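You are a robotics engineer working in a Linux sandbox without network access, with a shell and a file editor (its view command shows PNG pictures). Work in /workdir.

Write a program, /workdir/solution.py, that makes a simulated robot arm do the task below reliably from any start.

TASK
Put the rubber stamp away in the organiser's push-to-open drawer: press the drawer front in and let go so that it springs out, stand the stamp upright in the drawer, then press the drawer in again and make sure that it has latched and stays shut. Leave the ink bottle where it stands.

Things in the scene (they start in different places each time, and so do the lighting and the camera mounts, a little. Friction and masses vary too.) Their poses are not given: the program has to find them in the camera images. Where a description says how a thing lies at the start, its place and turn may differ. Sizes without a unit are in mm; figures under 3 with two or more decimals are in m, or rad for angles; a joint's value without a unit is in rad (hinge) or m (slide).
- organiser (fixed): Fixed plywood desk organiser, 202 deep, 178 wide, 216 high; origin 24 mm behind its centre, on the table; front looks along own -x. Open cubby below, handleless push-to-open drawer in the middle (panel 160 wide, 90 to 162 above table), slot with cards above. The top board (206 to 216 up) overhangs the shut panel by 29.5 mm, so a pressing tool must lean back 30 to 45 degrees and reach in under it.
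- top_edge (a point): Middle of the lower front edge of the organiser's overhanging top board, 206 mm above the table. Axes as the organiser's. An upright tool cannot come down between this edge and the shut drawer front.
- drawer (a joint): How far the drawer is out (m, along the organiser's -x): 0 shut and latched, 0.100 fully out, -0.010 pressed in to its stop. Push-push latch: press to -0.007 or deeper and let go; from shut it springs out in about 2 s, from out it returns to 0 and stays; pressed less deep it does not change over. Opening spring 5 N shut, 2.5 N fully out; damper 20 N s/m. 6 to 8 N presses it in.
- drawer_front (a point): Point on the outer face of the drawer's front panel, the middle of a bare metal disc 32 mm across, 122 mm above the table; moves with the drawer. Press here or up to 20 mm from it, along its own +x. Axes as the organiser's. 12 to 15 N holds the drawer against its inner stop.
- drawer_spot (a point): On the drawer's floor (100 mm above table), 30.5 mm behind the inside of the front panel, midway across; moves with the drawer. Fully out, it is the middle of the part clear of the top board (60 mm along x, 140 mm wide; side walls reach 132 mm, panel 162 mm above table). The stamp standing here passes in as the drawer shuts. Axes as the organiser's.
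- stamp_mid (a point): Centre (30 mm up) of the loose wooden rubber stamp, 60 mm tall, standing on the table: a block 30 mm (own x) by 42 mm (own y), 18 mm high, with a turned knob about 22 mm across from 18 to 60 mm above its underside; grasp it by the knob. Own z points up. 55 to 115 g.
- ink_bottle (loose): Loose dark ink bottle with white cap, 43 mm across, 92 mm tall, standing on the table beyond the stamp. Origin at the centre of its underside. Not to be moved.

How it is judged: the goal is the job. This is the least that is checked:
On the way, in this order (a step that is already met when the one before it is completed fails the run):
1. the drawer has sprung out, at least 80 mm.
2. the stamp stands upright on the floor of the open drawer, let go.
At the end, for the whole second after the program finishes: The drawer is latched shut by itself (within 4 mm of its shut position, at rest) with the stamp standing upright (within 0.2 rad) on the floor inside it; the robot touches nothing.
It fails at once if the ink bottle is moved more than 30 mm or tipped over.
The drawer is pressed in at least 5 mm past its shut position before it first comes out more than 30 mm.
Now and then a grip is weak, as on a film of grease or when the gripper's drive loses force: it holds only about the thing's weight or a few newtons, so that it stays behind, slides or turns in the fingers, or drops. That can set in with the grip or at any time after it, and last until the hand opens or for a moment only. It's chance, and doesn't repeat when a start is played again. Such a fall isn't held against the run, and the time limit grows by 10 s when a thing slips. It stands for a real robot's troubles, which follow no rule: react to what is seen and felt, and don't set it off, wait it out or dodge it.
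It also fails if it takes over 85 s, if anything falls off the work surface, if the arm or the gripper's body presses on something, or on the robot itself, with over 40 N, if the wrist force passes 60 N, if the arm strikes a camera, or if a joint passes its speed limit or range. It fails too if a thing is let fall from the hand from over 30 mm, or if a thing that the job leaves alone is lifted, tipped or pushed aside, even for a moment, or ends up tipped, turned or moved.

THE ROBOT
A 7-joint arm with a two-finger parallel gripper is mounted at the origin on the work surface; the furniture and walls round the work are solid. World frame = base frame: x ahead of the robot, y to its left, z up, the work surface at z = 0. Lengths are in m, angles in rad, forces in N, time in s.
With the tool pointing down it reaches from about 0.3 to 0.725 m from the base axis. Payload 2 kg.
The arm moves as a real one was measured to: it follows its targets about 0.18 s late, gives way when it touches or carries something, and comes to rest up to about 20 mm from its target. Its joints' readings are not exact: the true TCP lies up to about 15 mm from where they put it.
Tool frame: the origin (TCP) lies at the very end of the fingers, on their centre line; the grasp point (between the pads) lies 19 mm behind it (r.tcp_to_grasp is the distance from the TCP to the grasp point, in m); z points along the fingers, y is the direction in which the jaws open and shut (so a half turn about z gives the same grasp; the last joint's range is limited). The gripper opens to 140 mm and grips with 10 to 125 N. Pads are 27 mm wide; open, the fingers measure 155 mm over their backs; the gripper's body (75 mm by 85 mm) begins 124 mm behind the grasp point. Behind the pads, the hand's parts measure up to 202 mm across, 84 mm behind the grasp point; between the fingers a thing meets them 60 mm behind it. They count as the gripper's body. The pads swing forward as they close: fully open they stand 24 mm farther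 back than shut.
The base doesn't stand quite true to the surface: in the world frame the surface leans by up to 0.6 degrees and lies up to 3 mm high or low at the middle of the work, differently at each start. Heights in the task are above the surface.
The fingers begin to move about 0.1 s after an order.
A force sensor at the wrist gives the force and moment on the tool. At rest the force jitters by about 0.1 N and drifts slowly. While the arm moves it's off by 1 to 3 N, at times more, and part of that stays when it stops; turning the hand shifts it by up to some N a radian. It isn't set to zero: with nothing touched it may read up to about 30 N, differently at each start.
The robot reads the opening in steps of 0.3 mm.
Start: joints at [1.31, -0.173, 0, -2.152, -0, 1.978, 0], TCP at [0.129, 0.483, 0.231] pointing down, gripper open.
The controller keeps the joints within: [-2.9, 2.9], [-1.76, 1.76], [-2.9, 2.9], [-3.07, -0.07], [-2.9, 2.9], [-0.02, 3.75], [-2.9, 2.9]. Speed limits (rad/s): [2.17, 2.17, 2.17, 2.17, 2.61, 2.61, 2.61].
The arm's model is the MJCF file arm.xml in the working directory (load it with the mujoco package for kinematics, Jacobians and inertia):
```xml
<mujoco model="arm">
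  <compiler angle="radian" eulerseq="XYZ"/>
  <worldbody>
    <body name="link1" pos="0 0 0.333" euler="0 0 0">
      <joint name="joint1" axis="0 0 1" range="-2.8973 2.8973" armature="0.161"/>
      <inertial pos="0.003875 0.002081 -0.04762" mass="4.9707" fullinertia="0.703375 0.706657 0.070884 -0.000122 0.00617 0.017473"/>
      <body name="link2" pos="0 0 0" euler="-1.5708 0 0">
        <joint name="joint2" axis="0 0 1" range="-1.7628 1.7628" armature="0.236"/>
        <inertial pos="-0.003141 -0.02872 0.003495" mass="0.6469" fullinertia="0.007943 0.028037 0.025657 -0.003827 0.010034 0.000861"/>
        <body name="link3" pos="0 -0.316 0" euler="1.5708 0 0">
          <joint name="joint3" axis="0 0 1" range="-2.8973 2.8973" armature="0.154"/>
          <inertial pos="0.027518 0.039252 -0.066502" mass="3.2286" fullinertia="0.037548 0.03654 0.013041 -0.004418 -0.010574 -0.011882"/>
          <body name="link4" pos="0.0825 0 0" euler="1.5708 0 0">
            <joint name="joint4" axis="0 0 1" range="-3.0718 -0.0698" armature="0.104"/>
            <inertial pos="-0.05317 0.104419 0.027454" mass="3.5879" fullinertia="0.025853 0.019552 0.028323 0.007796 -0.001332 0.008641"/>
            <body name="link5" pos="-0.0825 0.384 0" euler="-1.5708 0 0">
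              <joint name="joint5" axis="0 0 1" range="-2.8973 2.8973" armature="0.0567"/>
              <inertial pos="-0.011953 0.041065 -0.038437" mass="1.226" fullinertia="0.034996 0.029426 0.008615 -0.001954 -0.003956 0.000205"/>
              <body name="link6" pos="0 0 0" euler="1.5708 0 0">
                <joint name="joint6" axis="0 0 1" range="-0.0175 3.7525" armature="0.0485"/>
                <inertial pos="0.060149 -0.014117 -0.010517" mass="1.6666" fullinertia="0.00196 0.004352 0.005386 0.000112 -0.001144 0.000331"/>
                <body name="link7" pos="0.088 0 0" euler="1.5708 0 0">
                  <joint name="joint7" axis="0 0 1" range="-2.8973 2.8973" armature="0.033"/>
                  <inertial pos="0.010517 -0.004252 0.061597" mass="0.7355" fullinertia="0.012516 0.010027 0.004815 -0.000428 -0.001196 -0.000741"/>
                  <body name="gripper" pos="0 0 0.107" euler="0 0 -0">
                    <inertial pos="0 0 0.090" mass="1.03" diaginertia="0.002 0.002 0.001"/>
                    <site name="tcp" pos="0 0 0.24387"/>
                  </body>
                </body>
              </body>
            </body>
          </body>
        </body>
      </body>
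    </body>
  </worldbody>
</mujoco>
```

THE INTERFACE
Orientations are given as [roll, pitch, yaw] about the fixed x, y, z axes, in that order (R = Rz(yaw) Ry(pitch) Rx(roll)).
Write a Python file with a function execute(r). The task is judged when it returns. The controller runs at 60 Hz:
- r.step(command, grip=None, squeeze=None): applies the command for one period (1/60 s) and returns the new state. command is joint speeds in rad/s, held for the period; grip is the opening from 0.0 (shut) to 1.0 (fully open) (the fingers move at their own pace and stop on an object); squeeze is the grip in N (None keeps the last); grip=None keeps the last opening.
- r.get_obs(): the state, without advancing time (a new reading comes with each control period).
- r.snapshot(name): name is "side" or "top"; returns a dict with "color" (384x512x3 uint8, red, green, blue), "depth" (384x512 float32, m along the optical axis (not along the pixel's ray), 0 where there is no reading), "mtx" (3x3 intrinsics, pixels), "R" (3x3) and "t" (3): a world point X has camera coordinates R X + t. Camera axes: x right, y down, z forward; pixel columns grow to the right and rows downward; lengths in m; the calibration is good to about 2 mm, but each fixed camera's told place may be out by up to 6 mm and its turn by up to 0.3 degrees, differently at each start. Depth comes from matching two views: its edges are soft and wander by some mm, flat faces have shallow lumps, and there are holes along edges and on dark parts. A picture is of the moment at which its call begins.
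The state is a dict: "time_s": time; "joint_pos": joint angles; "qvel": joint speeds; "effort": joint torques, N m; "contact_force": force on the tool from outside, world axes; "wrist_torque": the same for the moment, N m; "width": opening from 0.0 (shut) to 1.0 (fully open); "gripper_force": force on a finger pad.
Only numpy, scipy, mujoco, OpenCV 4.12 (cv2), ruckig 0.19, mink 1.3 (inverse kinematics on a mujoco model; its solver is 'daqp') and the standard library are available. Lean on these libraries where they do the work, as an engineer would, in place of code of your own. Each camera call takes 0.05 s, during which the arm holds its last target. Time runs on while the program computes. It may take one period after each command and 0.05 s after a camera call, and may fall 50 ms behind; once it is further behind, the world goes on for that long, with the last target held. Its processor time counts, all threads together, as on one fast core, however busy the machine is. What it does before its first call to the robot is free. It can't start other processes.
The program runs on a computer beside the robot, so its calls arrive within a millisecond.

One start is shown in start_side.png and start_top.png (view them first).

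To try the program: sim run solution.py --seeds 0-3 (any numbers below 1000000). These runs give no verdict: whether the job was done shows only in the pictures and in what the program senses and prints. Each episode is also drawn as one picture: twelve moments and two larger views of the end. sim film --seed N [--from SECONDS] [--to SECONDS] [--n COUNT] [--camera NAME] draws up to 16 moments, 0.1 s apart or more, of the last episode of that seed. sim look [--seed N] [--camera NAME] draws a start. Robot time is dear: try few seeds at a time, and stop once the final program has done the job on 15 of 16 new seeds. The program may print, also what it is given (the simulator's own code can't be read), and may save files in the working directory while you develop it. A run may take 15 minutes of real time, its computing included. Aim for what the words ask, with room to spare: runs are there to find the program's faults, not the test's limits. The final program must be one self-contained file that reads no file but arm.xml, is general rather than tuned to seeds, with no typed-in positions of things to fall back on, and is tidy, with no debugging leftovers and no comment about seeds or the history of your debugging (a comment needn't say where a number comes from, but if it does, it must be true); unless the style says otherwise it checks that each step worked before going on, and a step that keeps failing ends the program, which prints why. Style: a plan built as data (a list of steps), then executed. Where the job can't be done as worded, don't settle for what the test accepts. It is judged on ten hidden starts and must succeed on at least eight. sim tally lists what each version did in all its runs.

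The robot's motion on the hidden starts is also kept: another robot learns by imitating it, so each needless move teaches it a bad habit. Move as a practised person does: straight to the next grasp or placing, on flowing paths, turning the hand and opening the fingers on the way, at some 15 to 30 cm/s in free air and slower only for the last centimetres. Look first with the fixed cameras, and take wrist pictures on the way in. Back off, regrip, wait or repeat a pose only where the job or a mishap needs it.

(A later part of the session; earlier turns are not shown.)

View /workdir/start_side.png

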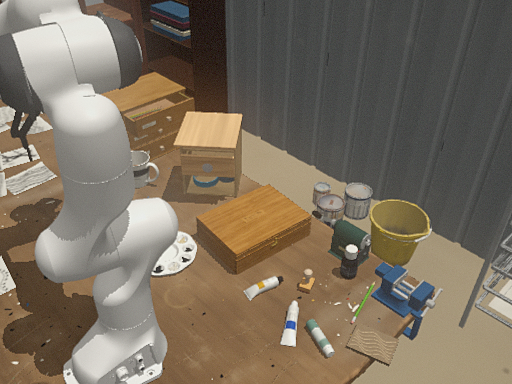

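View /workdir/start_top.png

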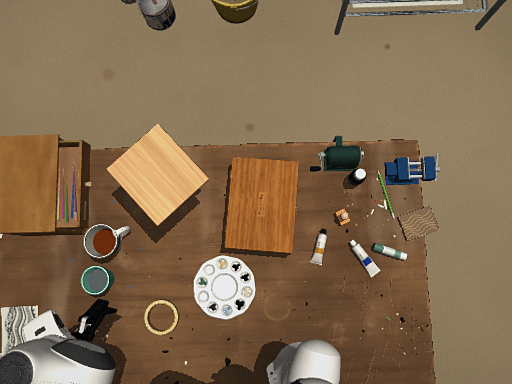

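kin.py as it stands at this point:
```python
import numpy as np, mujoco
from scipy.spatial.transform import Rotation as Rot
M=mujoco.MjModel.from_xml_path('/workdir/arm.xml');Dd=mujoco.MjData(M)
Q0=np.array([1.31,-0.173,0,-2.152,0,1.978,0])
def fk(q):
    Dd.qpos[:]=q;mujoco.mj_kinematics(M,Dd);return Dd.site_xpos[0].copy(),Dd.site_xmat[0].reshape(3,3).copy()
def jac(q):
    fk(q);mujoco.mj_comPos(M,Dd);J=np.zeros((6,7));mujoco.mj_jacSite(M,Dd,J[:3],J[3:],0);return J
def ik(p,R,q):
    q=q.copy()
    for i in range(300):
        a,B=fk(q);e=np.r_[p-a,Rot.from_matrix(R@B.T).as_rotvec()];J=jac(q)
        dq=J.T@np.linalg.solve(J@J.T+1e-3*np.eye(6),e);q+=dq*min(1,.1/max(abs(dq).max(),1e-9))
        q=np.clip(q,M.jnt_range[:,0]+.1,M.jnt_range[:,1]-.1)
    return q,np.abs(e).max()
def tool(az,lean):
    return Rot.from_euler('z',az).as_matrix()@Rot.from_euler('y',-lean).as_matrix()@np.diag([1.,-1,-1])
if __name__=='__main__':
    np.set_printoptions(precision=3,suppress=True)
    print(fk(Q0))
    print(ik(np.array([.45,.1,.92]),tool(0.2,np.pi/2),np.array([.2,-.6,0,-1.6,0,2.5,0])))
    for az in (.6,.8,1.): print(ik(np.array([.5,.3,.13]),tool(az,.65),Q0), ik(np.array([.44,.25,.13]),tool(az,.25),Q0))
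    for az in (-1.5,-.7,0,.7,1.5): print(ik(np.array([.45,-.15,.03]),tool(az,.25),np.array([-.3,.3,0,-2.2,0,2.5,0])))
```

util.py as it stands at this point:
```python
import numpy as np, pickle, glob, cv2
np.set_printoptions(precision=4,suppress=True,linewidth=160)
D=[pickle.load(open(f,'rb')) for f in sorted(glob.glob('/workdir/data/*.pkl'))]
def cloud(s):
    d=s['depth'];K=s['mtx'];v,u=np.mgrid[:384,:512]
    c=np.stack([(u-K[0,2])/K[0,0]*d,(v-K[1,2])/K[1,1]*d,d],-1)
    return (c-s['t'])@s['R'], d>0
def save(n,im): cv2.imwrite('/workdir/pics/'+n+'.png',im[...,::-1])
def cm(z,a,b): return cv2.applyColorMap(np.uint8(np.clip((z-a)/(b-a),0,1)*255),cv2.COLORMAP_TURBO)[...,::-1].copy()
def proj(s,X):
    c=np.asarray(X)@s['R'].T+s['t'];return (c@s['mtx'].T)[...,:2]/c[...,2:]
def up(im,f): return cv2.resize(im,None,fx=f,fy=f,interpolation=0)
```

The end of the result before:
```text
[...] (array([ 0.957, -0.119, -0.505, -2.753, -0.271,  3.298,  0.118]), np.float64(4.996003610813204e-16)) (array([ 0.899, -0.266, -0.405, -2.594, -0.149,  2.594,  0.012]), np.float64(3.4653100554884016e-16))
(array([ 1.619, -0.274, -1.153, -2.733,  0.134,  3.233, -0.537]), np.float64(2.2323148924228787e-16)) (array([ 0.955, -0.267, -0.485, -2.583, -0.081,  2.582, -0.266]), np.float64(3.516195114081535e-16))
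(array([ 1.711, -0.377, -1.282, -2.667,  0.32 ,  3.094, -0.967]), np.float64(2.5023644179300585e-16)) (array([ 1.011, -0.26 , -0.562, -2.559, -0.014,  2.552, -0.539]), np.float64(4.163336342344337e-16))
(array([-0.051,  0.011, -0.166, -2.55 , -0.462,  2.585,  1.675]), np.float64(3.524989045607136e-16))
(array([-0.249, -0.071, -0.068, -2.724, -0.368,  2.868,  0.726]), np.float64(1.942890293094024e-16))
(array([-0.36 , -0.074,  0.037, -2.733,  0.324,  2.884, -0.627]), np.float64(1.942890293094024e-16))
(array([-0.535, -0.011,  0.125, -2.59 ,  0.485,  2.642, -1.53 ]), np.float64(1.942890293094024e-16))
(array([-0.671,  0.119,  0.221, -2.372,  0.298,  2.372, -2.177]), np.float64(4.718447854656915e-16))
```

```bash
cd /workdir; cat > ex1.py <<'E'
import sys; sys.path.insert(0,'/workdir')
from kin import *
import pickle
def execute(r):
    log=[];shots=[];tgt=[None]
    def step(v,g=None):
        o=r.step(v,grip=g);tgt[0]=tgt[0]+v/60;log.append((tgt[0].copy(),o));return o
    def move(q,T,g=None,w=.5):
        a=tgt[0].copy();n=int(T*60)
        for i in range(1,n+1):
            s=i/n;s=s**3*(10-15*s+6*s*s);step((a+(q-a)*s-tgt[0])*60,g)
        for i in range(int(w*60)): step(np.zeros(7),g)
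    def shot():
        o=r.get_obs();shots.append((o,r.snapshot('top'),r.snapshot('side')))
    q1,_=ik(np.array([.42,.1,1.0]),tool(0.235,np.pi/2),np.array([.2,-.6,0,-1.6,0,2.5,0]))
    qp,_=ik(np.array([.44,.25,.19]),tool(.8,.65),np.array([.6,-.1,0,-2.6,0,3.2,0]))
    qh,_=ik(np.array([.44,.25,.27]),tool(.8,.25),qp)
    qs=[ik(np.array([.45,-.15,.13]),tool(az,.25),np.array([-.3,.3,0,-2.2,0,2.5,0]))[0] for az in (.6,-.4,-1.4)]
    tgt[0]=r.get_obs()['joint_pos'].copy();shot()
    move(q1,3,0.,1.5);shot()
    for g in (.17,.3,.43): move(q1,.1,g,.6);shot()
    q2=q1.copy();q2[6]+=np.pi/2
    move(q2,1.5,.43);shot()
    move(q2,.1,0.,.8);shot()
    move(qh,3,0.,1);shot()
    move(qp,1.2,0.,1.5);shot()
    move(qh,1.2,0.,.5);shot()
    for q in qs: move(q,2.,.36,1.);shot()
    pickle.dump((log,shots),open('/workdir/log/ex1.pkl','wb'))
E
sim run ex1.py --seeds 0; cat > v3.py <<'E'
from util import *
from kin import *
log,shots=pickle.load(open('log/ex1.pkl','rb'))
t=[]
for o,top,side in shots[1:7]:
    p,R=fk(o['joint_pos']);u,v=proj(top,p).astype(int);print(o['width'],p,u,v)
    t.append(up(np.pad(top['color'],((100,100),(100,100),(0,0)))[v+80:v+310,u:u+200],2))
save('cl',np.vstack([np.hstack(t[:3]),np.hstack(t[3:])]))
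rows=[]
for k in (1,2):
  t=[]
  for sh in shots[7:]:
    p,R=fk(sh[0]['joint_pos']);u,v=proj(sh[k],p).astype(int)
    im=sh[k]['color'].copy();im[v,u]=(255,0,0)
    t.append(up(im[v-70:v+40,u-55:u+55],4))
  rows+=[np.hstack(t[:3]),np.hstack(t[3:])]
save('cl2',np.vstack(rows))
T=np.array([o['time_s'] for _,o in log]);Q=np.array([o['joint_pos'] for _,o in log]);C=np.array([c for c,_ in log])
for i in range(0,len(T),20): print('%.2f'%T[i],(Q[i]-C[i])*1000,(fk(Q[i])[0]-fk(C[i])[0])*1000,log[i][1]['contact_force'].round(1),round(log[i][1]['width'],3))
E
python v3.py
```

View /workdir/pics/cl.png

View /workdir/pics/cl2.png

```text
seed 0: ran (29.56 s, 0.06 s of it while the program computed)
  peaks (forces smoothed over 0.04 s; joint_speed as a share of its limit): {'wrist_N': 31.66, 'joint_speed': 0.72}
seed 0 drawn, picture: /workdir/pics/film_13_0.png
1 run
0.0 [0.4185 0.099  0.9917] 259 144
0.1706785714285714 [0.4185 0.099  0.9916] 259 144
0.2992142857142857 [0.4185 0.099  0.9917] 259 144
0.4298571428571428 [0.4185 0.099  0.9917] 259 144
0.4298571428571428 [0.4184 0.0992 0.9917] 259 144
0.0 [0.4184 0.0992 0.9917] 259 144
0.12 [ 0.0326  0.0088 -0.0192 -0.0193 -0.0196  0.0171 -0.033 ] [-0.0023 -0.0027 -0.012 ] [  3.6   6.8 -11.3] 1.001
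0.45 [14.3435  8.474  -0.0614 -5.7221 -0.2127 -6.6242  0.1196] [-8.3489 -3.508  -7.5878] [  3.5   6.8 -11.4] 0.573
0.78 [ 56.9041  45.3743  -0.2148 -19.5674  -1.2196 -26.372    0.8127] [-34.1377  -9.8857 -36.6373] [  1.7   7.2 -12. ] 0.004
1.12 [ 95.8263  74.4844  -1.9889 -29.6917  -3.2794 -45.1383   2.1693] [-57.0484   1.5463 -66.9193] [  2.5   8.2 -11.7] 0.0
1.45 [124.1912  89.6626  -7.1251 -38.1622  -6.1479 -59.1056   4.0515] [-60.9346  33.2828 -93.6058] [  4.3   5.6 -11. ] 0.0
1.78 [132.5384  88.1265 -12.4313 -39.9848  -9.2149 -65.3256   6.1331] [ -32.7899   63.2694 -101.6153] [  2.8   7.4 -10.4] 0.0
2.12 [119.42    67.6761 -14.4435 -35.8797 -12.026  -63.2722   7.9788] [  4.3313  63.6663 -84.6236] [ 4.   4.4 -7.1] 0.0
2.45 [ 90.1129  36.2214 -14.7534 -26.5963 -14.0215 -53.269    9.3028] [ 18.5462  39.4734 -54.1338] [ 3.4  5.3 -8.7] 0.0
2.78 [ 51.5592   6.2748 -13.3504 -14.5778 -14.9385 -38.5003   9.9382] [  9.1801  13.2198 -25.4099] [ 4.1  4.3 -9.7] 0.0
3.12 [ 21.2519  -8.9034  -8.7357  -6.2497 -15.064  -26.4673  10.0097] [-1.2682 -0.1169 -9.2662] [ 3.4  4.5 -8.9] -0.0
3.45 [ 18.8176  -9.1393  -8.3378  -5.826  -15.0669 -24.8042  10.0318] [-1.5354 -0.9481 -8.3207] [ 3.4  4.6 -8.8] 0.0
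3.78 [ 18.826   -9.1669  -8.3362  -5.8633 -15.0542 -24.8091  10.0338] [-1.5404 -0.9423 -8.3331] [ 3.3  4.4 -8.8] -0.0
4.12 [ 18.8182  -9.1659  -8.358   -5.8456 -15.0792 -24.7802  10.0356] [-1.543  -0.9678 -8.3127] [ 3.4  4.5 -8.8] 0.0
4.45 [ 18.806   -9.1438  -8.3389  -5.8503 -15.0711 -24.8118   9.9955] [-1.5272 -0.9527 -8.3362] [ 3.4  4.7 -8.8] -0.0
4.88 [ 18.7608  -9.1792  -8.3353  -5.8425 -15.0664 -24.7953  10.0119] [-1.5504 -0.9749 -8.3104] [ 3.3  4.7 -8.8] 0.131
5.22 [ 18.8277  -9.1344  -8.333   -5.8598 -15.0779 -24.7781   9.9977] [-1.5233 -0.9386 -8.334 ] [ 3.4  4.5 -8.7] 0.171
5.65 [ 18.8218  -9.1504  -8.332   -5.8412 -15.0544 -24.7676  10.0035] [-1.5417 -0.9413 -8.3121] [ 3.3  4.7 -8.7] 0.24
5.98 [ 18.7998  -9.1633  -8.3517  -5.8609 -15.0513 -24.7766   9.9939] [-1.5362 -0.9648 -8.3218] [ 3.2  4.6 -8.7] 0.299
6.42 [ 18.7919  -9.1757  -8.3268  -5.8567 -15.0876 -24.7941  10.0376] [-1.5468 -0.9568 -8.32  ] [ 3.4  4.7 -8.9] 0.316
6.75 [ 18.7956  -9.1619  -8.3339  -5.8498 -15.0467 -24.7814  10.0308] [-1.5421 -0.9532 -8.3173] [ 3.5  4.7 -8.6] 0.43
7.18 [ 18.8174  -9.1508  -8.3462  -5.8576 -15.0672 -24.7596   7.5378] [-1.5329 -0.9544 -8.3192] [ 3.2  4.7 -8.8] 0.43
7.52 [  18.8049   -9.1853   -8.3337   -5.8563  -14.9597  -24.7769 -164.0466] [-1.5591 -0.9393 -8.3096] [ 3.6  4.7 -8.8] 0.43
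7.85 [  18.799    -9.1685   -8.3531   -5.8431  -14.9589  -24.7378 -357.493 ] [-1.5522 -0.9557 -8.295 ] [ 4.1  3.9 -8.5] 0.43
8.18 [  18.8238   -9.137    -8.1962   -5.8525  -14.9465  -24.7623 -324.5606] [-1.5584 -0.819  -8.3224] [ 3.5  3.2 -9.7] 0.43
8.52 [  18.7934   -9.1586   -8.1818   -5.8636  -14.9279  -24.7514 -112.4896] [-1.5692 -0.8206 -8.3159] [  3.6   2.6 -10.8] 0.43
8.85 [ 18.7925  -9.1345  -8.1797  -5.871  -14.9425 -24.7587 -29.444 ] [-1.5502 -0.817  -8.3333] [  3.8   2.2 -11.1] 0.43
9.28 [ 18.8167  -9.1678  -8.1763  -5.8799 -14.9456 -24.7642 -25.6534] [-1.5707 -0.8091 -8.3263] [  3.8   2.1 -10.9] 0.43
9.62 [ 18.8137  -9.1549  -8.1635  -5.8673 -14.962  -24.7272 -25.6134] [-1.5715 -0.8031 -8.3112] [  3.9   2.  -11. ] 0.0
9.95 [ 18.8212  -9.1394  -8.1488  -5.8612 -14.9718 -24.7354 -25.6475] [-1.5662 -0.7883 -8.317 ] [  3.8   2.1 -10.9] 0.0
10.38 [ 17.7515  -9.939   -7.6568  -4.4867 -14.8455 -24.1324 -21.803 ] [-2.6407 -1.0974 -6.9313] [  3.7   2.  -10.9] 0.0
10.72 [ -0.9782 -20.5818   1.0716  18.0274 -13.2471 -13.4863  45.1383] [-18.0817  -6.1268  15.3541] [ 3.2  1.5 -9.5] 0.0
11.05 [-49.4209 -30.7505  24.2503  43.3707  -8.7087  16.2971 132.8572] [-29.6222 -15.5826  48.806 ] [ 5.   2.4 -9.9] 0.0
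11.38 [-71.9573 -37.313   33.9367  65.2121  -1.3623  33.4217 193.5644] [-23.9224 -25.509   77.4495] [ 3.8  1.1 -9.7] 0.0
11.72 [-79.2382 -38.9706  38.0327  76.8062   7.5491  39.7148 223.4659] [ -2.3364 -26.8334  91.2398] [ 4.7  1.  -8.4] 0.0
12.05 [-75.3655 -32.8222  38.6224  72.8049  16.3884  42.3944 214.7531] [ 20.6931 -16.2496  82.7191] [  5.9   4.7 -11.5] 0.0
12.38 [-60.1281 -22.018   34.075   54.2664  18.4446  39.6201 170.5118] [28.5969 -3.0648 57.4246] [  4.9   6.3 -11.3] 0.0
12.72 [-39.3352  -9.2291  25.9799  27.704   16.8849  32.5071 102.6378] [20.6289  3.8022 28.5753] [  4.2   5.3 -11.4] 0.0
13.05 [-21.167    1.5174  17.9675   4.2641  14.8536  24.709   37.7904] [8.1661 4.7329 6.9278] [  4.8   5.9 -11. ] 0.0
13.38 [-15.4107   3.787   15.088   -2.8459  13.7345  21.1192  12.9814] [3.8147 4.3239 1.015 ] [  4.6   6.2 -10.8] 0.0
13.72 [-15.4026   3.8199  14.8942  -2.8416  13.5841  21.0776  11.3471] [3.86   4.2159 0.9833] [  4.4   6.2 -10.7] 0.0
14.05 [-15.4095   3.7949  14.894   -2.8554  13.5839  21.0875  11.2884] [3.8608 4.2132 0.9899] [  4.4   6.3 -10.7] 0.0
14.48 [-18.2269   8.4394  20.922   12.8516  11.247   -1.2307  16.7685] [2.7602 3.5269 3.8378] [  4.4   6.3 -10.6] 0.0
14.82 [ -39.0729   64.6176   66.1468  159.447   -17.5726 -200.4744   60.6281] [ 0.9647 -2.9659 22.4236] [ 4.3  7.1 -8.9] 0.0
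15.15 [ -42.4191   82.0451   69.7862  198.9026  -33.6122 -234.1169   70.1955] [19.4485 -0.313  24.3127] [ 3.5  7.3 -6.2] -0.0
15.48 [-17.1117   0.4883  23.2037  68.6939 -23.446  -36.1933  37.5198] [23.204   3.7391 33.0171] [5.6 6.1 1.6] -0.0
15.82 [-13.1222 -10.3539  14.4865  40.7128 -21.8165   3.7409  32.3352] [21.4094  3.0365 31.6203] [6.6 5.9 1. ] 0.0
16.15 [-13.1394 -10.3362  14.442   40.7246 -21.7071   3.7366  32.3259] [21.4254  3.0093 31.6122] [6.6 6.  0.9] 0.0
16.48 [-13.1463 -10.3343  14.4947  40.7071 -21.724    3.7414  32.3002] [21.4114  3.0236 31.6071] [6.7 5.9 0.9] 0.0
16.82 [-13.1686 -10.3364  14.4585  40.723  -21.7004   3.7314  32.3451] [21.4283  3.001  31.6115] [6.7 6.1 0.8] 0.0
17.25 [-11.4858 -12.9755  10.9667  31.7074 -20.3542  16.5396  29.1159] [20.7279  2.6106 30.6541] [6.4 6.1 0.9] 0.0
17.58 [  19.6014  -63.5279  -54.88   -119.6177    5.3148  210.2923  -31.9798] [ 9.1434 -2.6828  9.2075] [ 6.2  3.7 -5.4] 0.0
17.92 [  40.4346  -93.0984  -77.9166 -196.0533   35.7046  227.0427  -81.2289] [ -8.4503   2.8208 -24.0827] [  5.    7.4 -10.9] 0.0
18.25 [ 21.7847 -45.6211 -28.3948 -72.7725  22.2552  78.2831 -37.9234] [-4.4732  6.3313 -5.3286] [  3.8   6.  -10.2] 0.0
18.58 [ 14.5008 -14.5347 -15.8812 -27.6033  16.9461  34.9201 -26.6228] [-1.7413  5.526  -2.5732] [  4.6   6.5 -10.5] 0.0
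19.02 [ 15.6437 -12.994  -16.2245 -27.1994  16.014   34.377  -24.8098] [-1.9233  5.6205 -3.2364] [  4.5   6.3 -10.7] 0.017
19.35 [ 83.9949 -23.6198 -28.5119 -11.9529 -10.0392  17.2429  50.4071] [-11.2378  26.3452   6.6151] [  4.1   6.6 -11.5] 0.36
19.68 [182.717  -31.3134 -48.2417  27.7204 -64.2959 -32.4522 157.2989] [-15.4807  54.8222  22.3564] [  4.2   8.3 -11.6] 0.36
20.02 [215.819  -30.7985 -60.3189  46.1072 -74.9949 -63.801  180.9885] [-3.6571 67.8819 26.7171] [  5.1   6.8 -12. ] 0.36
20.35 [166.444  -18.6206 -55.3472  40.1427 -61.9975 -56.0117 138.2176] [10.1508 48.8136 19.3637] [  4.6   5.4 -11.3] 0.36
20.68 [ 69.473   -4.0473 -37.5909  22.9004 -35.8993 -40.1961  59.9137] [ 2.6988 15.1667  7.01  ] [  5.4   4.8 -12.1] 0.36
21.02 [ 15.0273   2.0124 -21.9811  12.0573 -20.6301 -30.4392  20.7591] [-5.1426 -0.3007  0.6941] [  4.7   5.9 -10.8] 0.36
21.35 [ 14.6172   2.0123 -16.9431  12.0138 -19.2531 -29.3266  20.7591] [-4.1541  1.4103  0.8154] [  4.9   6.  -10.7] 0.36
21.68 [ 14.6262   2.018  -16.9802  12.022  -19.2657 -29.2851  20.7532] [-4.145   1.3876  0.8207] [  5.    6.1 -10.8] 0.36
22.12 [ 14.4726   2.1865 -17.0299  12.2394 -18.6274 -29.6257  18.2745] [-4.1266  1.4238  0.8309] [  5.    6.  -10.6] 0.36
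22.45 [  7.7861   9.426  -19.827   21.0447   8.659  -39.8021 -83.8663] [-2.6448  1.755   1.4011] [  4.9   6.3 -10.6] 0.36
22.78 [ -11.6409   30.5431  -15.9045   39.2652   63.9248  -52.9397 -221.6641] [ 0.4223  1.6257 -0.4758] [  4.9   5.4 -11.2] 0.36
23.12 [ -21.1539   52.0554  -10.4024   54.3541   74.6879  -54.9354 -270.252 ] [ 0.969  -2.1768 -5.1757] [  5.2   5.4 -10.8] 0.36
23.45 [ -16.0119   47.4777   -7.7697   49.0999   60.4695  -46.6803 -217.8924] [ 0.4266 -3.1577 -5.5465] [  5.1   4.4 -10.6] 0.36
23.78 [  -8.62     34.8973   -4.9605   34.1552   33.4067  -31.2673 -106.7694] [-0.013  -2.6844 -4.8074] [  6.    4.3 -10.4] 0.36
24.12 [ -5.2301  26.8171  -4.0442  24.7984  18.9208 -22.441  -39.3689] [-0.3333 -2.2605 -4.1551] [  5.5   3.8 -11. ] 0.36
24.45 [ -5.2522  26.3214  -4.0131  24.4082  18.8525 -22.0445 -35.2351] [-0.3122 -2.2692 -4.0479] [  5.6   3.5 -11. ] 0.36
24.78 [ -5.2542  26.3386  -4.0048  24.3881  18.8341 -22.0777 -35.0852] [-0.336  -2.2614 -4.0715] [  5.4   3.5 -11. ] 0.36
25.22 [ -5.4274  26.0944  -4.0553  24.0978  19.3935 -21.6344 -37.4585] [-0.3134 -2.3047 -4.028 ] [  5.6   3.5 -10.9] 0.36
25.55 [ -12.4721   16.4211   -5.1175   10.4052   34.3893   -3.299  -108.7615] [-0.4172 -4.1077 -3.2993] [  5.5   3.1 -10.9] 0.36
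25.88 [ -20.7663  -11.6336   -6.184   -29.3124   53.8743   49.8981 -212.3017] [ 0.9396 -4.288  -1.5968] [  5.3   3.1 -10.6] 0.36
26.22 [ -23.9539  -41.6669   -5.6488  -62.1922   59.791    72.7649 -255.5242] [-2.6276  0.1516 -1.4649] [  4.3   3.1 -11.4] 0.36
26.55 [ -20.1567  -38.2001   -4.8718  -56.1816   48.2026   64.8713 -207.339 ] [-2.6387  2.3743 -2.4406] [  4.5   2.5 -11.2] 0.36
26.88 [ -12.0474  -22.3113   -4.2087  -38.0597   26.369    46.7088 -101.1663] [-1.6348  1.9286 -3.3743] [  3.4   2.3 -11. ] 0.36
27.22 [ -7.9822 -12.2827  -4.1684 -26.0114  14.421   35.3046 -35.8203] [-0.6939  0.6243 -3.298 ] [  3.7   2.1 -10.9] 0.36
27.55 [ -7.9924 -11.7402  -4.1515 -25.2049  14.3545  34.5281 -31.4864] [-0.6494  0.5287 -3.2591] [  3.7   2.2 -10.9] 0.36
27.88 [ -7.9882 -11.7275  -4.1612 -25.1841  14.3388  34.5335 -31.3396] [-0.6399  0.5225 -3.2543] [  3.8   2.2 -11. ] 0.36
```

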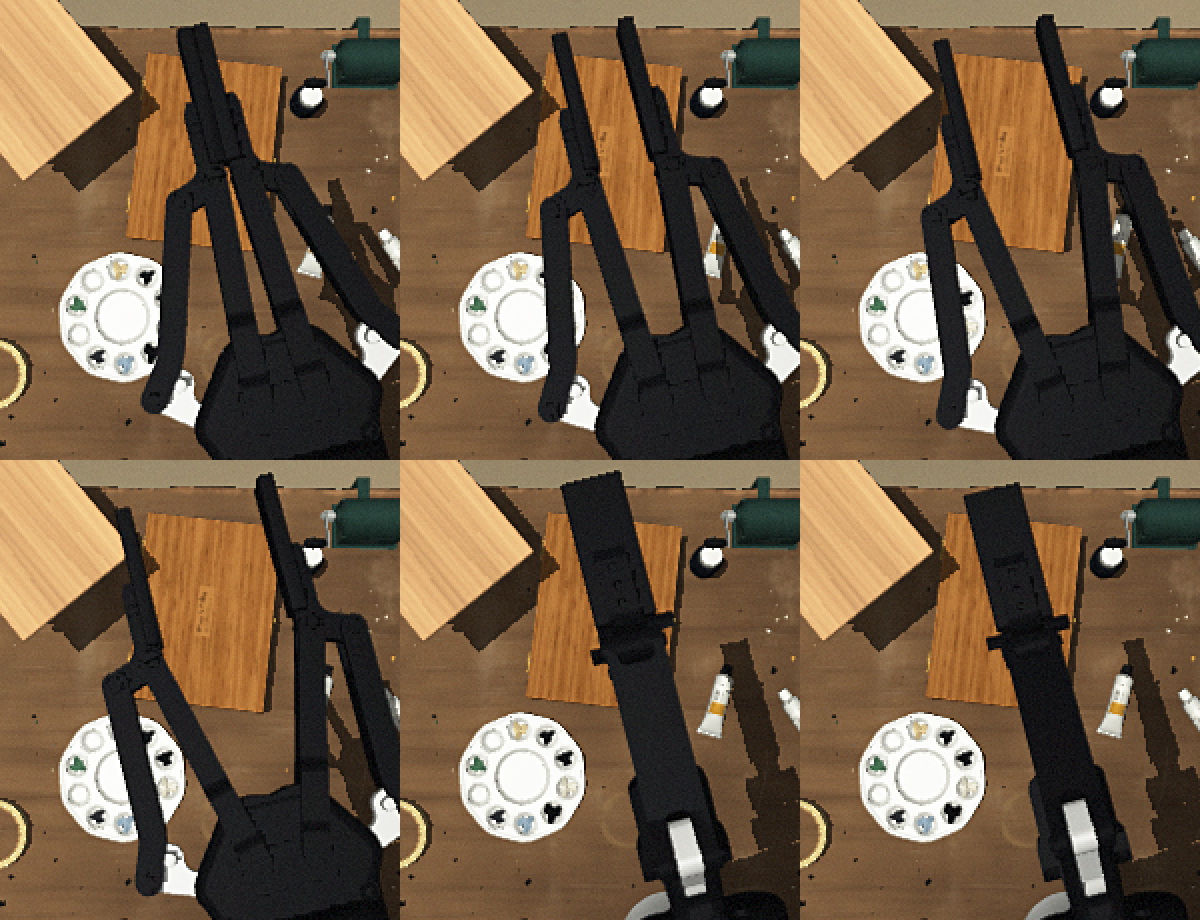

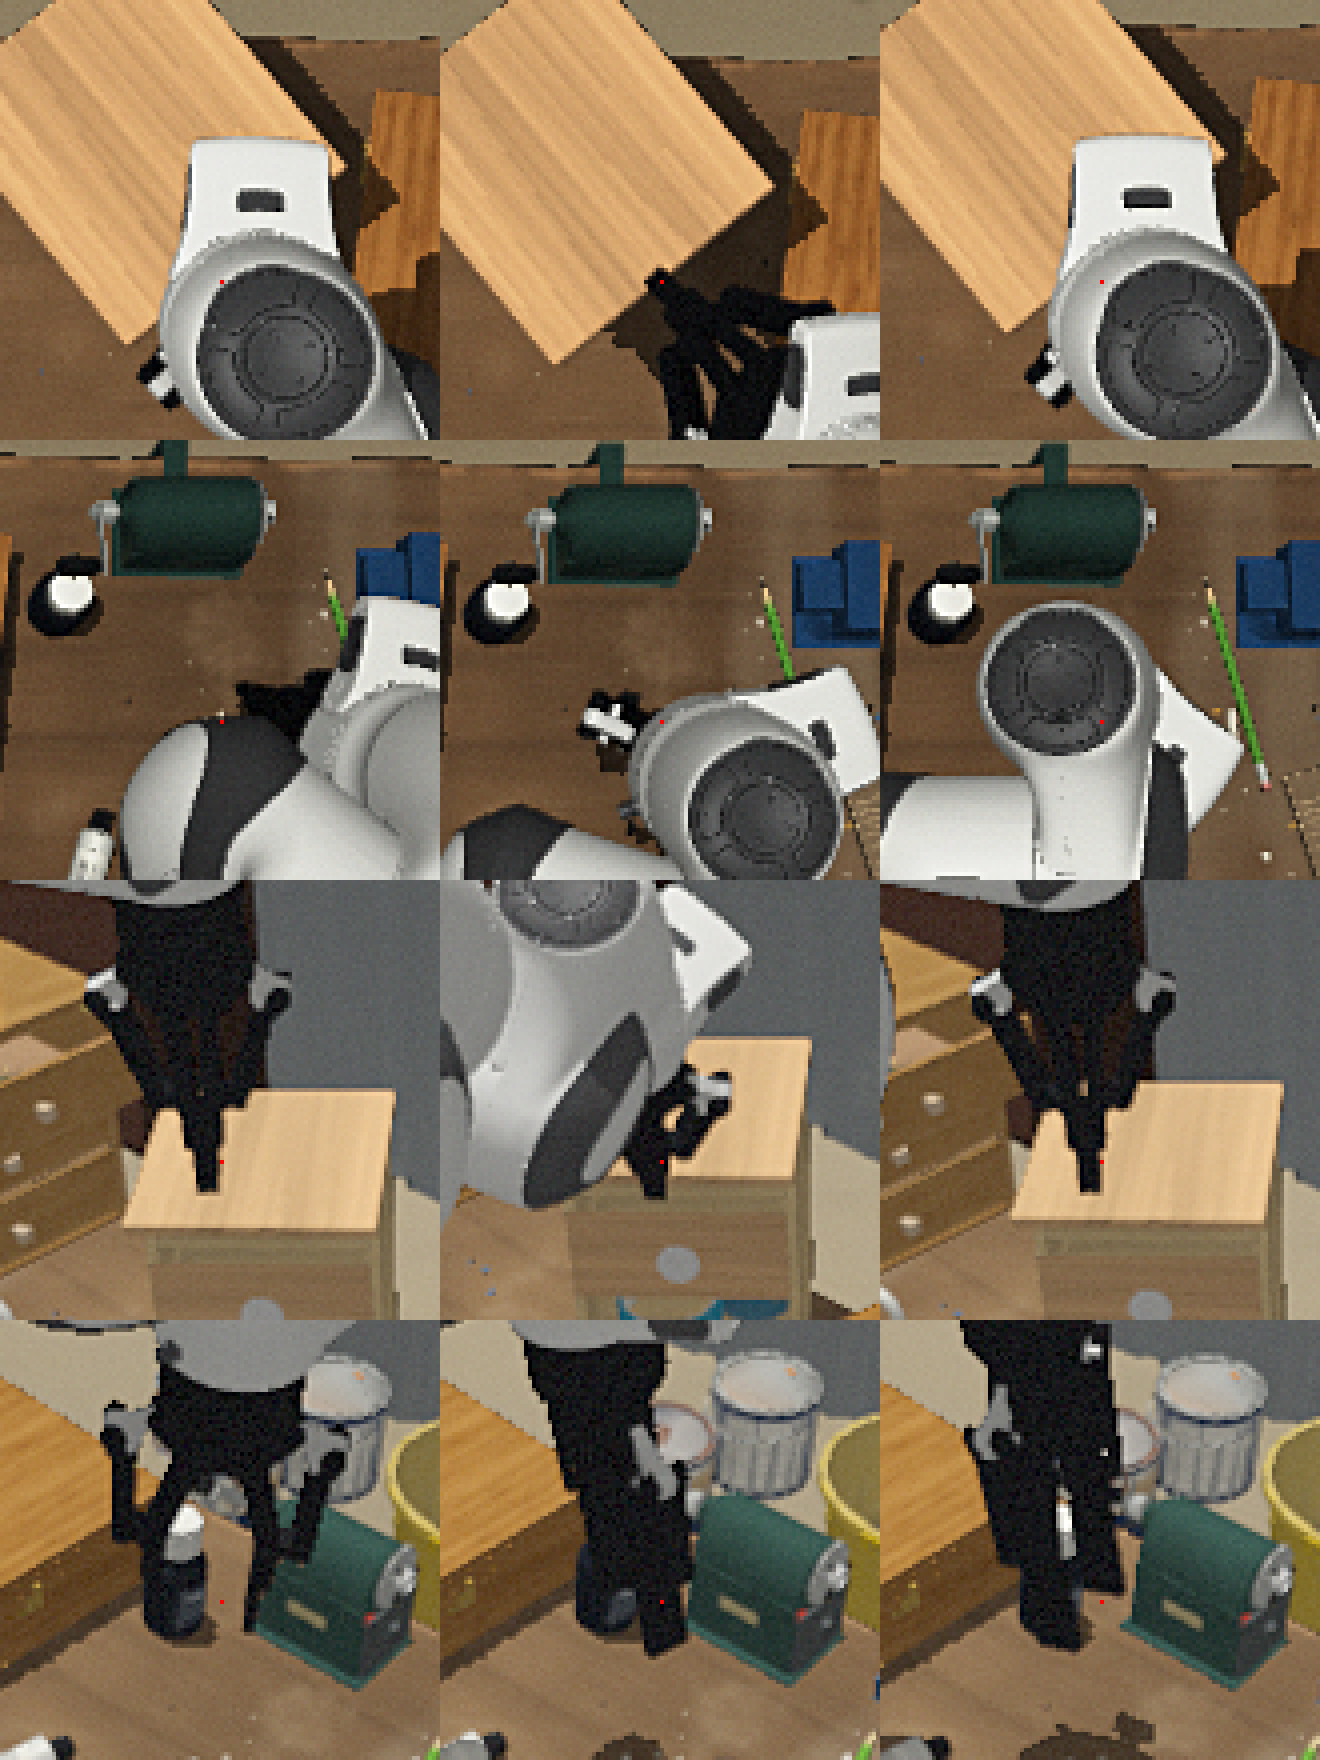

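```bash
cd /workdir; cat > id.py <<'E'
from util import *
from kin import *
from scipy.optimize import least_squares
log,shots=pickle.load(open('log/ex1.pkl','rb'))
T=np.array([o['time_s'] for _,o in log]);Q=np.array([o['joint_pos'] for _,o in log]);C=np.array([c for c,_ in log])
V=np.array([o['qvel'] for _,o in log]);E=np.array([o['effort'] for _,o in log])
A=np.gradient(V,T,axis=0)
G=[];J=[];MA=[]
for q,v,a in zip(Q,V,A):
    J.append(jac(q));Dd.qvel[:]=0;mujoco.mj_forward(M,Dd);G.append(Dd.qfrc_bias.copy());m=np.zeros(7);mujoco.mj_mulM(M,Dd,m,a);MA.append(m)
G=np.array(G);J=np.array(J);MA=np.array(MA)
ok=~((T>14.9)&(T<17.8))
print((E-G)[::60])
def mk(k): return np.einsum('nij,i,nik->njk',J,np.repeat(k[7:9],3),J)+np.diag(k[:7])
for dl in (0,1,2,3,4):
    Cd=np.vstack([C[:1]]*dl+[C[:len(C)-dl]])
    def res(x):
        Kp=mk(x[:9]);Kd=mk(x[9:18])
        t=np.einsum('njk,nk->nj',Kp,Cd-Q)-np.einsum('njk,nk->nj',Kd,V)
        r=(t-MA-x[18:25]*np.sign(V)-x[25:32])
        r=r[ok[:,None]&(abs(V)>.02)]
        return np.r_[r,(x[:7]-[40,30,50,25,35,25,10])*.3]
    x0=np.r_[40,30,50,25,35,25,10,750,15,4,6,5,5,3,2,1,37,2,np.ones(7)*.5,np.zeros(7)]
    s=least_squares(res,x0,loss='soft_l1',f_scale=.2);print(dl,s.cost,s.x[:9],s.x[9:18],s.x[18:25],s.x[25:],sep='\n ')
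E
python id.py
cat > v4.py <<'E'
from util import *
from kin import *
log,shots=pickle.load(open('log/ex1.pkl','rb'))
t=[]
for i in (1,3,4,5,6):
    o,top,side=shots[i]
    p,R=fk(o['joint_pos'])
    a,z=np.meshgrid(np.arange(-.07,.07,.0005),np.arange(-.19,.02,.0005))
    X=p+a[...,None]*R[:,1 if i<5 else 0]+z[...,None]*R[:,2]
    uv=proj(top,X).astype('f4');im=cv2.remap(top['color'],uv[...,0],uv[...,1],1)
    im=np.uint8((im/255)**.5*255)
    im[::20,::2]=(0,255,255);im[::2,::20]=(0,255,255);im[380]=(255,0,0);im[:,140]=(255,0,0)
    t.append(im)
    P,m=cloud(top);k=m&(top['color'].max(-1)<45)&(P[...,2]>.8);L=(P[k]-p)@R;L=L[L[:,2]>-.13];print(np.percentile(L,[5,50,95],axis=0))
save('rect',np.hstack(t))
E
python v4.py
```

View /workdir/pics/rect.png

View /workdir/pics/film_13_0.png

```text
[[ 0.0034 -0.5768 -0.0201  0.1334  0.0559 -0.0057 -0.0319]
 [-1.5137 -3.7963 -1.411   2.0753 -0.1208  0.7625 -0.1631]
 [ 0.0063 -0.7816  0.6841  0.575   0.4675  0.6522 -0.3088]
 [-0.4884 -0.0144  0.6015  0.5675  0.4732  0.8238 -0.1353]
 [-0.6448 -0.4529  0.5424  0.8555  0.5104  1.0005 -0.1707]
 [-0.6533 -0.4378  0.5806  0.8523  0.3892  0.8682 -0.1693]
 [-0.7045 -0.3845  0.5687  0.9108  0.4048  0.9552 -0.1359]
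 [-0.7351 -0.4258  0.292   0.8909  0.7841  0.979   0.6131]
 [-0.692  -0.4085  0.3401  0.7856  0.6618  0.9781  0.304 ]
 [-0.681  -0.4681  0.1432  0.8716  0.8291  0.8906  0.4476]
 [-0.2044  2.0471  0.0608 -1.6253  0.4925  0.0224 -0.5163]
 [ 0.7257 -0.2133 -0.5783 -0.3136 -0.1079 -0.678  -0.4204]
 [ 0.3546 -1.331  -0.8747  0.5613 -0.6502 -0.6483 -0.4202]
 [ 0.6564 -0.4445 -0.7241 -0.1634 -0.7416 -0.8396 -0.4726]
 [ 0.4673 -1.5862 -1.3154 -1.9766  0.4534  0.7789 -0.4937]
 [ 1.2152  4.0399 -1.0828 -7.4153  0.6931 -2.4192 -0.4518]
 [ 1.1726  3.9903 -1.0931 -7.3921  0.7726 -2.4187 -0.391 ]
 [-0.8503 -0.1611  0.921   1.8784 -0.7721 -0.612   0.5108]
 [-0.8556 -0.3082  0.5042  1.6387 -0.7425 -0.9101  0.417 ]
 [-0.8669 -0.2275  0.5882 -0.6531  0.701   0.7164 -0.4386]
 [-0.1756 -0.3958  1.1414 -0.1232  0.5887  0.8435 -0.4847]
 [-0.651  -0.3505  0.7264 -0.1921  0.6594  0.972  -0.4572]
 [ 0.8409 -2.4177  0.8382 -0.3924 -0.7089  0.7708  0.379 ]
 [ 0.667  -1.7313  0.6688 -0.3934 -0.6738  0.8177  0.4805]
 [ 0.6404 -1.8265  0.6214 -0.549  -0.6369  0.8414  0.3849]
 [ 0.8144  0.4159  0.7329  1.544  -0.5511 -0.8668  0.4424]
 [ 0.6598 -0.1342  0.5852  1.4501 -0.4817 -0.7896  0.5114]]
0
 44.13363396591028
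 [ 22.1903  23.0061  22.2239  16.6169  26.107   16.0992   4.1355 140.225   -1.8364]
 [ 3.9686  4.6944  3.2308  4.2034  4.3456  2.1502  0.5787 23.3515 -0.1591]
 [0.4244 0.5044 0.3478 0.4453 0.5587 0.5596 0.098 ]
 [-0.0146 -0.3041  0.0165  0.176   0.0482  0.0338  0.0228]
1
 46.25827988355478
 [ 24.5631  24.6359  23.1553  19.58    33.2825  19.9047   4.7101 160.1123  -1.5357]
 [ 4.0068  4.8783  2.8812  4.7159  4.987   2.408   0.5935 24.0413 -0.0596]
 [0.4778 0.5408 0.367  0.5035 0.6983 0.6892 0.1157]
 [-0.0258 -0.3409  0.0273  0.2099  0.0558  0.0343  0.0272]
2
 49.895028680970185
 [ 26.3908  26.6919  23.9834  23.114   34.5856  23.594    5.6572 182.7359  -1.2173]
 [ 3.8812  5.1026  2.4603  5.2549  4.6121  2.5246  0.6453 24.4461  0.0335]
 [0.528  0.5855 0.3824 0.5726 0.7263 0.819  0.1418]
 [-0.0362 -0.3856  0.0406  0.2506  0.051   0.0346  0.0347]
3
 55.88324803704597
 [ 26.5478  28.4338  23.9094  25.1104  34.8317  25.0055   7.1076 208.6052  -1.024 ]
 [ 3.4212  5.0973  1.8549  5.4275  4.0741  2.2364  0.7368 24.7122  0.0956]
 [0.5591 0.6322 0.3902 0.6111 0.7384 0.8866 0.1772]
 [-0.0378 -0.4343  0.0562  0.2993  0.0515  0.0332  0.0466]
4
 64.9533820604993
 [ 23.9705  29.6607  22.8885  26.0196  34.9361  25.8073   8.4974 236.5849  -0.8396]
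 [ 2.6047  4.9182  1.1021  5.3621  3.4975  1.8263  0.7853 24.5161  0.1377]
 [0.5506 0.6742 0.3831 0.6244 0.7527 0.9342 0.21  ]
 [-0.0262 -0.4854  0.0768  0.3531  0.0597  0.027   0.0591]
[[-0.0206 -0.0368 -0.1252]
 [ 0.0076 -0.0012 -0.0837]
 [ 0.0099  0.0359 -0.0139]]
[[-0.022  -0.0518 -0.1258]
 [ 0.0074  0.0181 -0.0848]
 [ 0.0098  0.0482 -0.0098]]
[[-0.0285 -0.0585 -0.1262]
 [ 0.0072  0.0221 -0.0857]
 [ 0.0099  0.0538 -0.0139]]
[[-0.0137 -0.0584 -0.1245]
 [-0.0027 -0.043  -0.0689]
 [ 0.009  -0.0201 -0.0035]]
[[-0.0136 -0.0441 -0.124 ]
 [-0.0028 -0.0163 -0.0669]
 [ 0.0085  0.005  -0.0009]]
```

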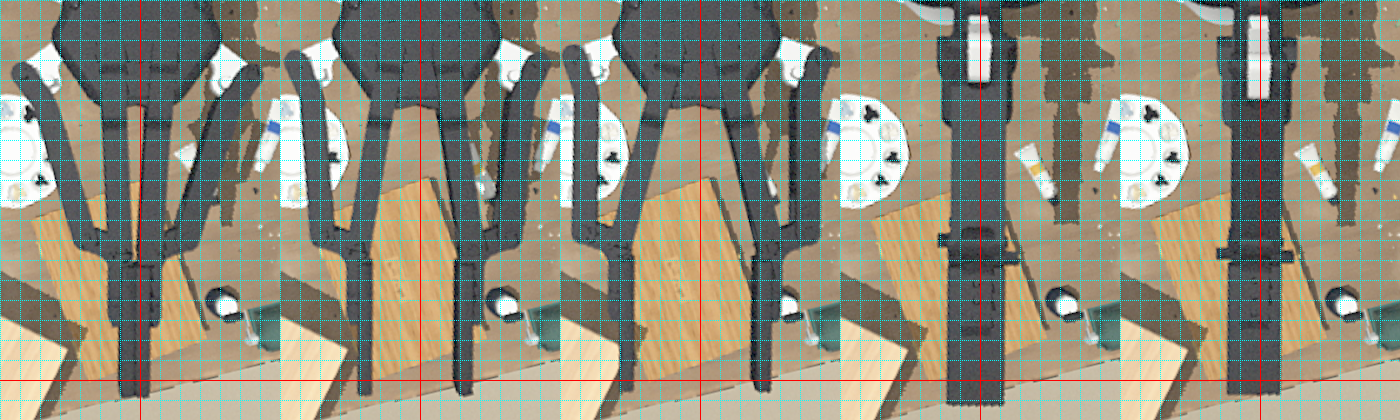

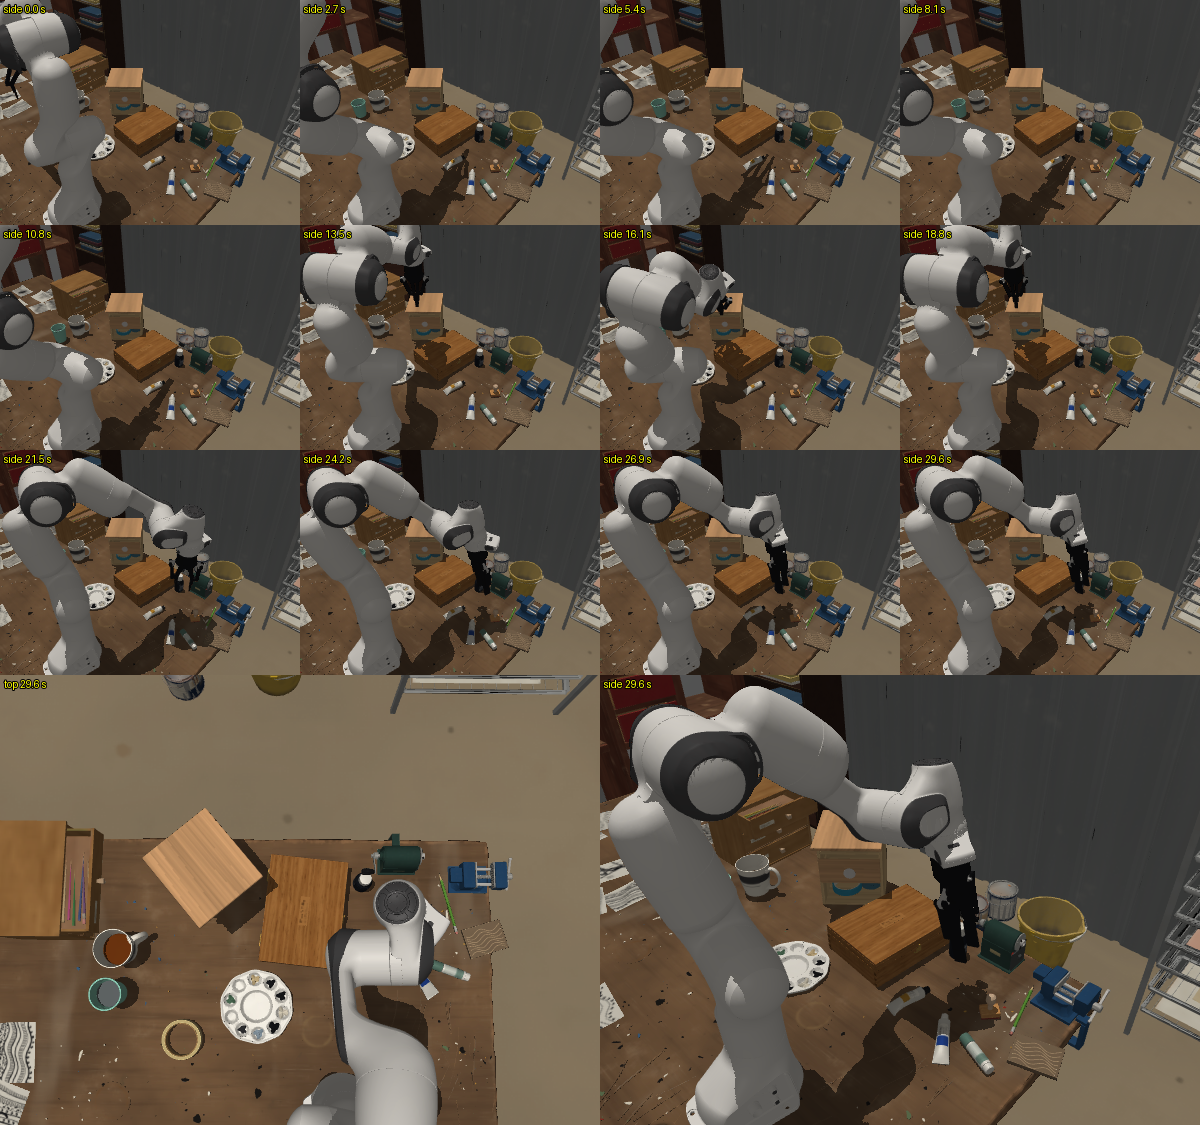

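```bash
cd /workdir; sed -i '/^for dl/,$d; /print((E-G)/d' id.py; cat >> id.py <<'E'
for dl in (0,1,2,3,4):
    Cd=np.vstack([C[:1]]*dl+[C[:len(C)-dl]])
    def res(x):
        Kp=mk(x[:9]);Kd=mk(x[9:18])
        t=np.einsum('njk,nk->nj',Kp,Cd-Q)-np.einsum('njk,nk->nj',Kd,V)
        return (t-(E-G)-x[18:25]).ravel()
    x0=np.r_[40,30,50,25,35,25,10,750,15,4,6,5,5,3,2,1,37,2,np.zeros(7)]
    s=least_squares(res,x0,loss='soft_l1',f_scale=.2);print(dl,s.cost,s.x[:9],s.x[9:18],s.x[18:25],s.fun.reshape(-1,7).std(0),sep='\n ')
for j in range(7):
    k=ok&(abs(V[:,j])>.02)
    X=np.c_[np.sign(V[k,j]),V[k,j],MA[k,j],np.ones(k.sum())];print(j,np.linalg.lstsq(X,(E-G)[k,j],rcond=None)[0])
E
python id.py
```

```text
0
 268.434310612774
 [ 39.8699  42.9264  44.0488  35.1176  35.2508  20.8738  11.6128 187.8827  -0.002 ]
 [ 7.6448  8.964   5.2386  8.0098  6.0871  2.4876  1.7509 30.2282  0.2857]
 [-0.0722  0.3856 -0.0169 -0.0116  0.0044  0.0465  0.0552]
 [0.3198 0.3045 0.3203 0.5204 0.1889 0.253  0.1658]
1
 234.36880051858387
 [ 40.5128  43.8285  45.3165  36.2058  35.4756  21.1689  13.1525 197.13    -0.5957]
 [ 7.0801  8.7423  4.8731  7.9295  5.6153  2.2465  1.8511 28.8598  0.1836]
 [-0.0673  0.3781 -0.0084 -0.0124  0.009   0.051   0.0529]
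 [0.2844 0.2744 0.3241 0.4124 0.1827 0.2302 0.1479]
2
 210.99029673701693
 [ 41.3272  44.7331  46.3396  36.4528  35.6759  21.6812  14.4962 203.1798  -1.3016]
 [ 6.5157  8.4312  4.4645  7.5957  5.1275  2.0275  1.8626 26.7732  0.0846]
 [-0.0671  0.3691 -0.001  -0.018   0.0141  0.052   0.052 ]
 [0.2608 0.2764 0.3331 0.3308 0.1789 0.2092 0.1344]
3
 201.9229187913554
 [ 42.4176  45.6242  47.1663  36.2887  35.8626  22.3414  15.4896 207.3711  -2.0619]
 [ 6.0331  8.0881  4.0086  7.1367  4.609   1.815   1.7732 24.1083 -0.0004]
 [-0.0715  0.3585  0.0032 -0.0168  0.0179  0.0512  0.0526]
 [0.2523 0.3009 0.3427 0.2892 0.1782 0.1977 0.1281]
4
 208.1002799814002
 [ 42.7749  46.294   47.994   37.0847  36.0507  23.0044  15.9364 207.2735  -2.3858]
 [ 5.4703  7.6476  3.5269  6.7239  4.0576  1.6015  1.5788 20.6886 -0.0045]
 [-0.073   0.3501  0.0062 -0.0126  0.0193  0.0507  0.0542]
 [0.2575 0.3438 0.3524 0.2964 0.1775 0.1913 0.1267]
0 [ 0.7482 -0.2817  1.0256  0.0253]
1 [ 0.913  -0.2579  1.3563 -1.1089]
2 [0.7482 0.3622 1.0187 0.0531]
3 [ 0.8739 -0.3098  1.0203  0.5184]
4 [0.6365 0.0993 2.2196 0.0062]
5 [ 0.796  -0.0714  0.3982  0.01  ]
6 [ 0.4602 -0.0417  1.0122 -0.005 ]
```

```bash
cd /workdir; cat > v5.py <<'E'
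from util import *
S=[[0.426,-0.2222],[0.4475,-0.0764],[0.4761,-0.1498],[0.4573,-0.121],[0.4261,-0.206],[0.4002,-0.2398],[0.4465,-0.1138],[0.4881,-0.15],[0.4893,-0.0823],[0.4964,-0.1561],[0.496,-0.2087],[0.4162,-0.1862]]
rows=[]
for d,p in zip(D,S):
    t=[]
    for c in ['top','side']:
        s=d[c][0];u,v=proj(s,p+[.04]).astype(int)
        im=s['color'][v-16:v+20,u-18:u+18].astype(float)+1
        P,m=cloud(s);z=P[v-16:v+20,u-18:u+18,2];z=z-np.median(z)
        t+=[up(x,3) for x in (np.uint8(im-1),cm(im[...,2]/im[...,0],.2,1.),cm(z,-.01,.07))]
    rows.append(np.hstack(t))
save('st',np.vstack([np.hstack(rows[i:i+2]) for i in range(0,12,2)]))
from kin import *
log,shots=pickle.load(open('log/ex1.pkl','rb'))
t=[]
for i,k in ((7,2),(8,1),(8,2),(10,2),(11,2),(12,2)):
    sh=shots[i];p,R=fk(sh[0]['joint_pos']);u,v=proj(sh[k],p).astype(int);s=sh[k]
    w=np.s_[v-60:v+20,u-35:u+35];z=(s['R']@p+s['t'])[2]
    t.append(np.vstack([up(x,3) for x in (s['color'][w],cm(s['color'][w][...,0].astype(float),0,80),cm(s['depth'][w]-z,-.15,.1))]))
save('g',np.hstack(t))
E
python v5.py
```

View /workdir/pics/st.png

View /workdir/pics/g.png

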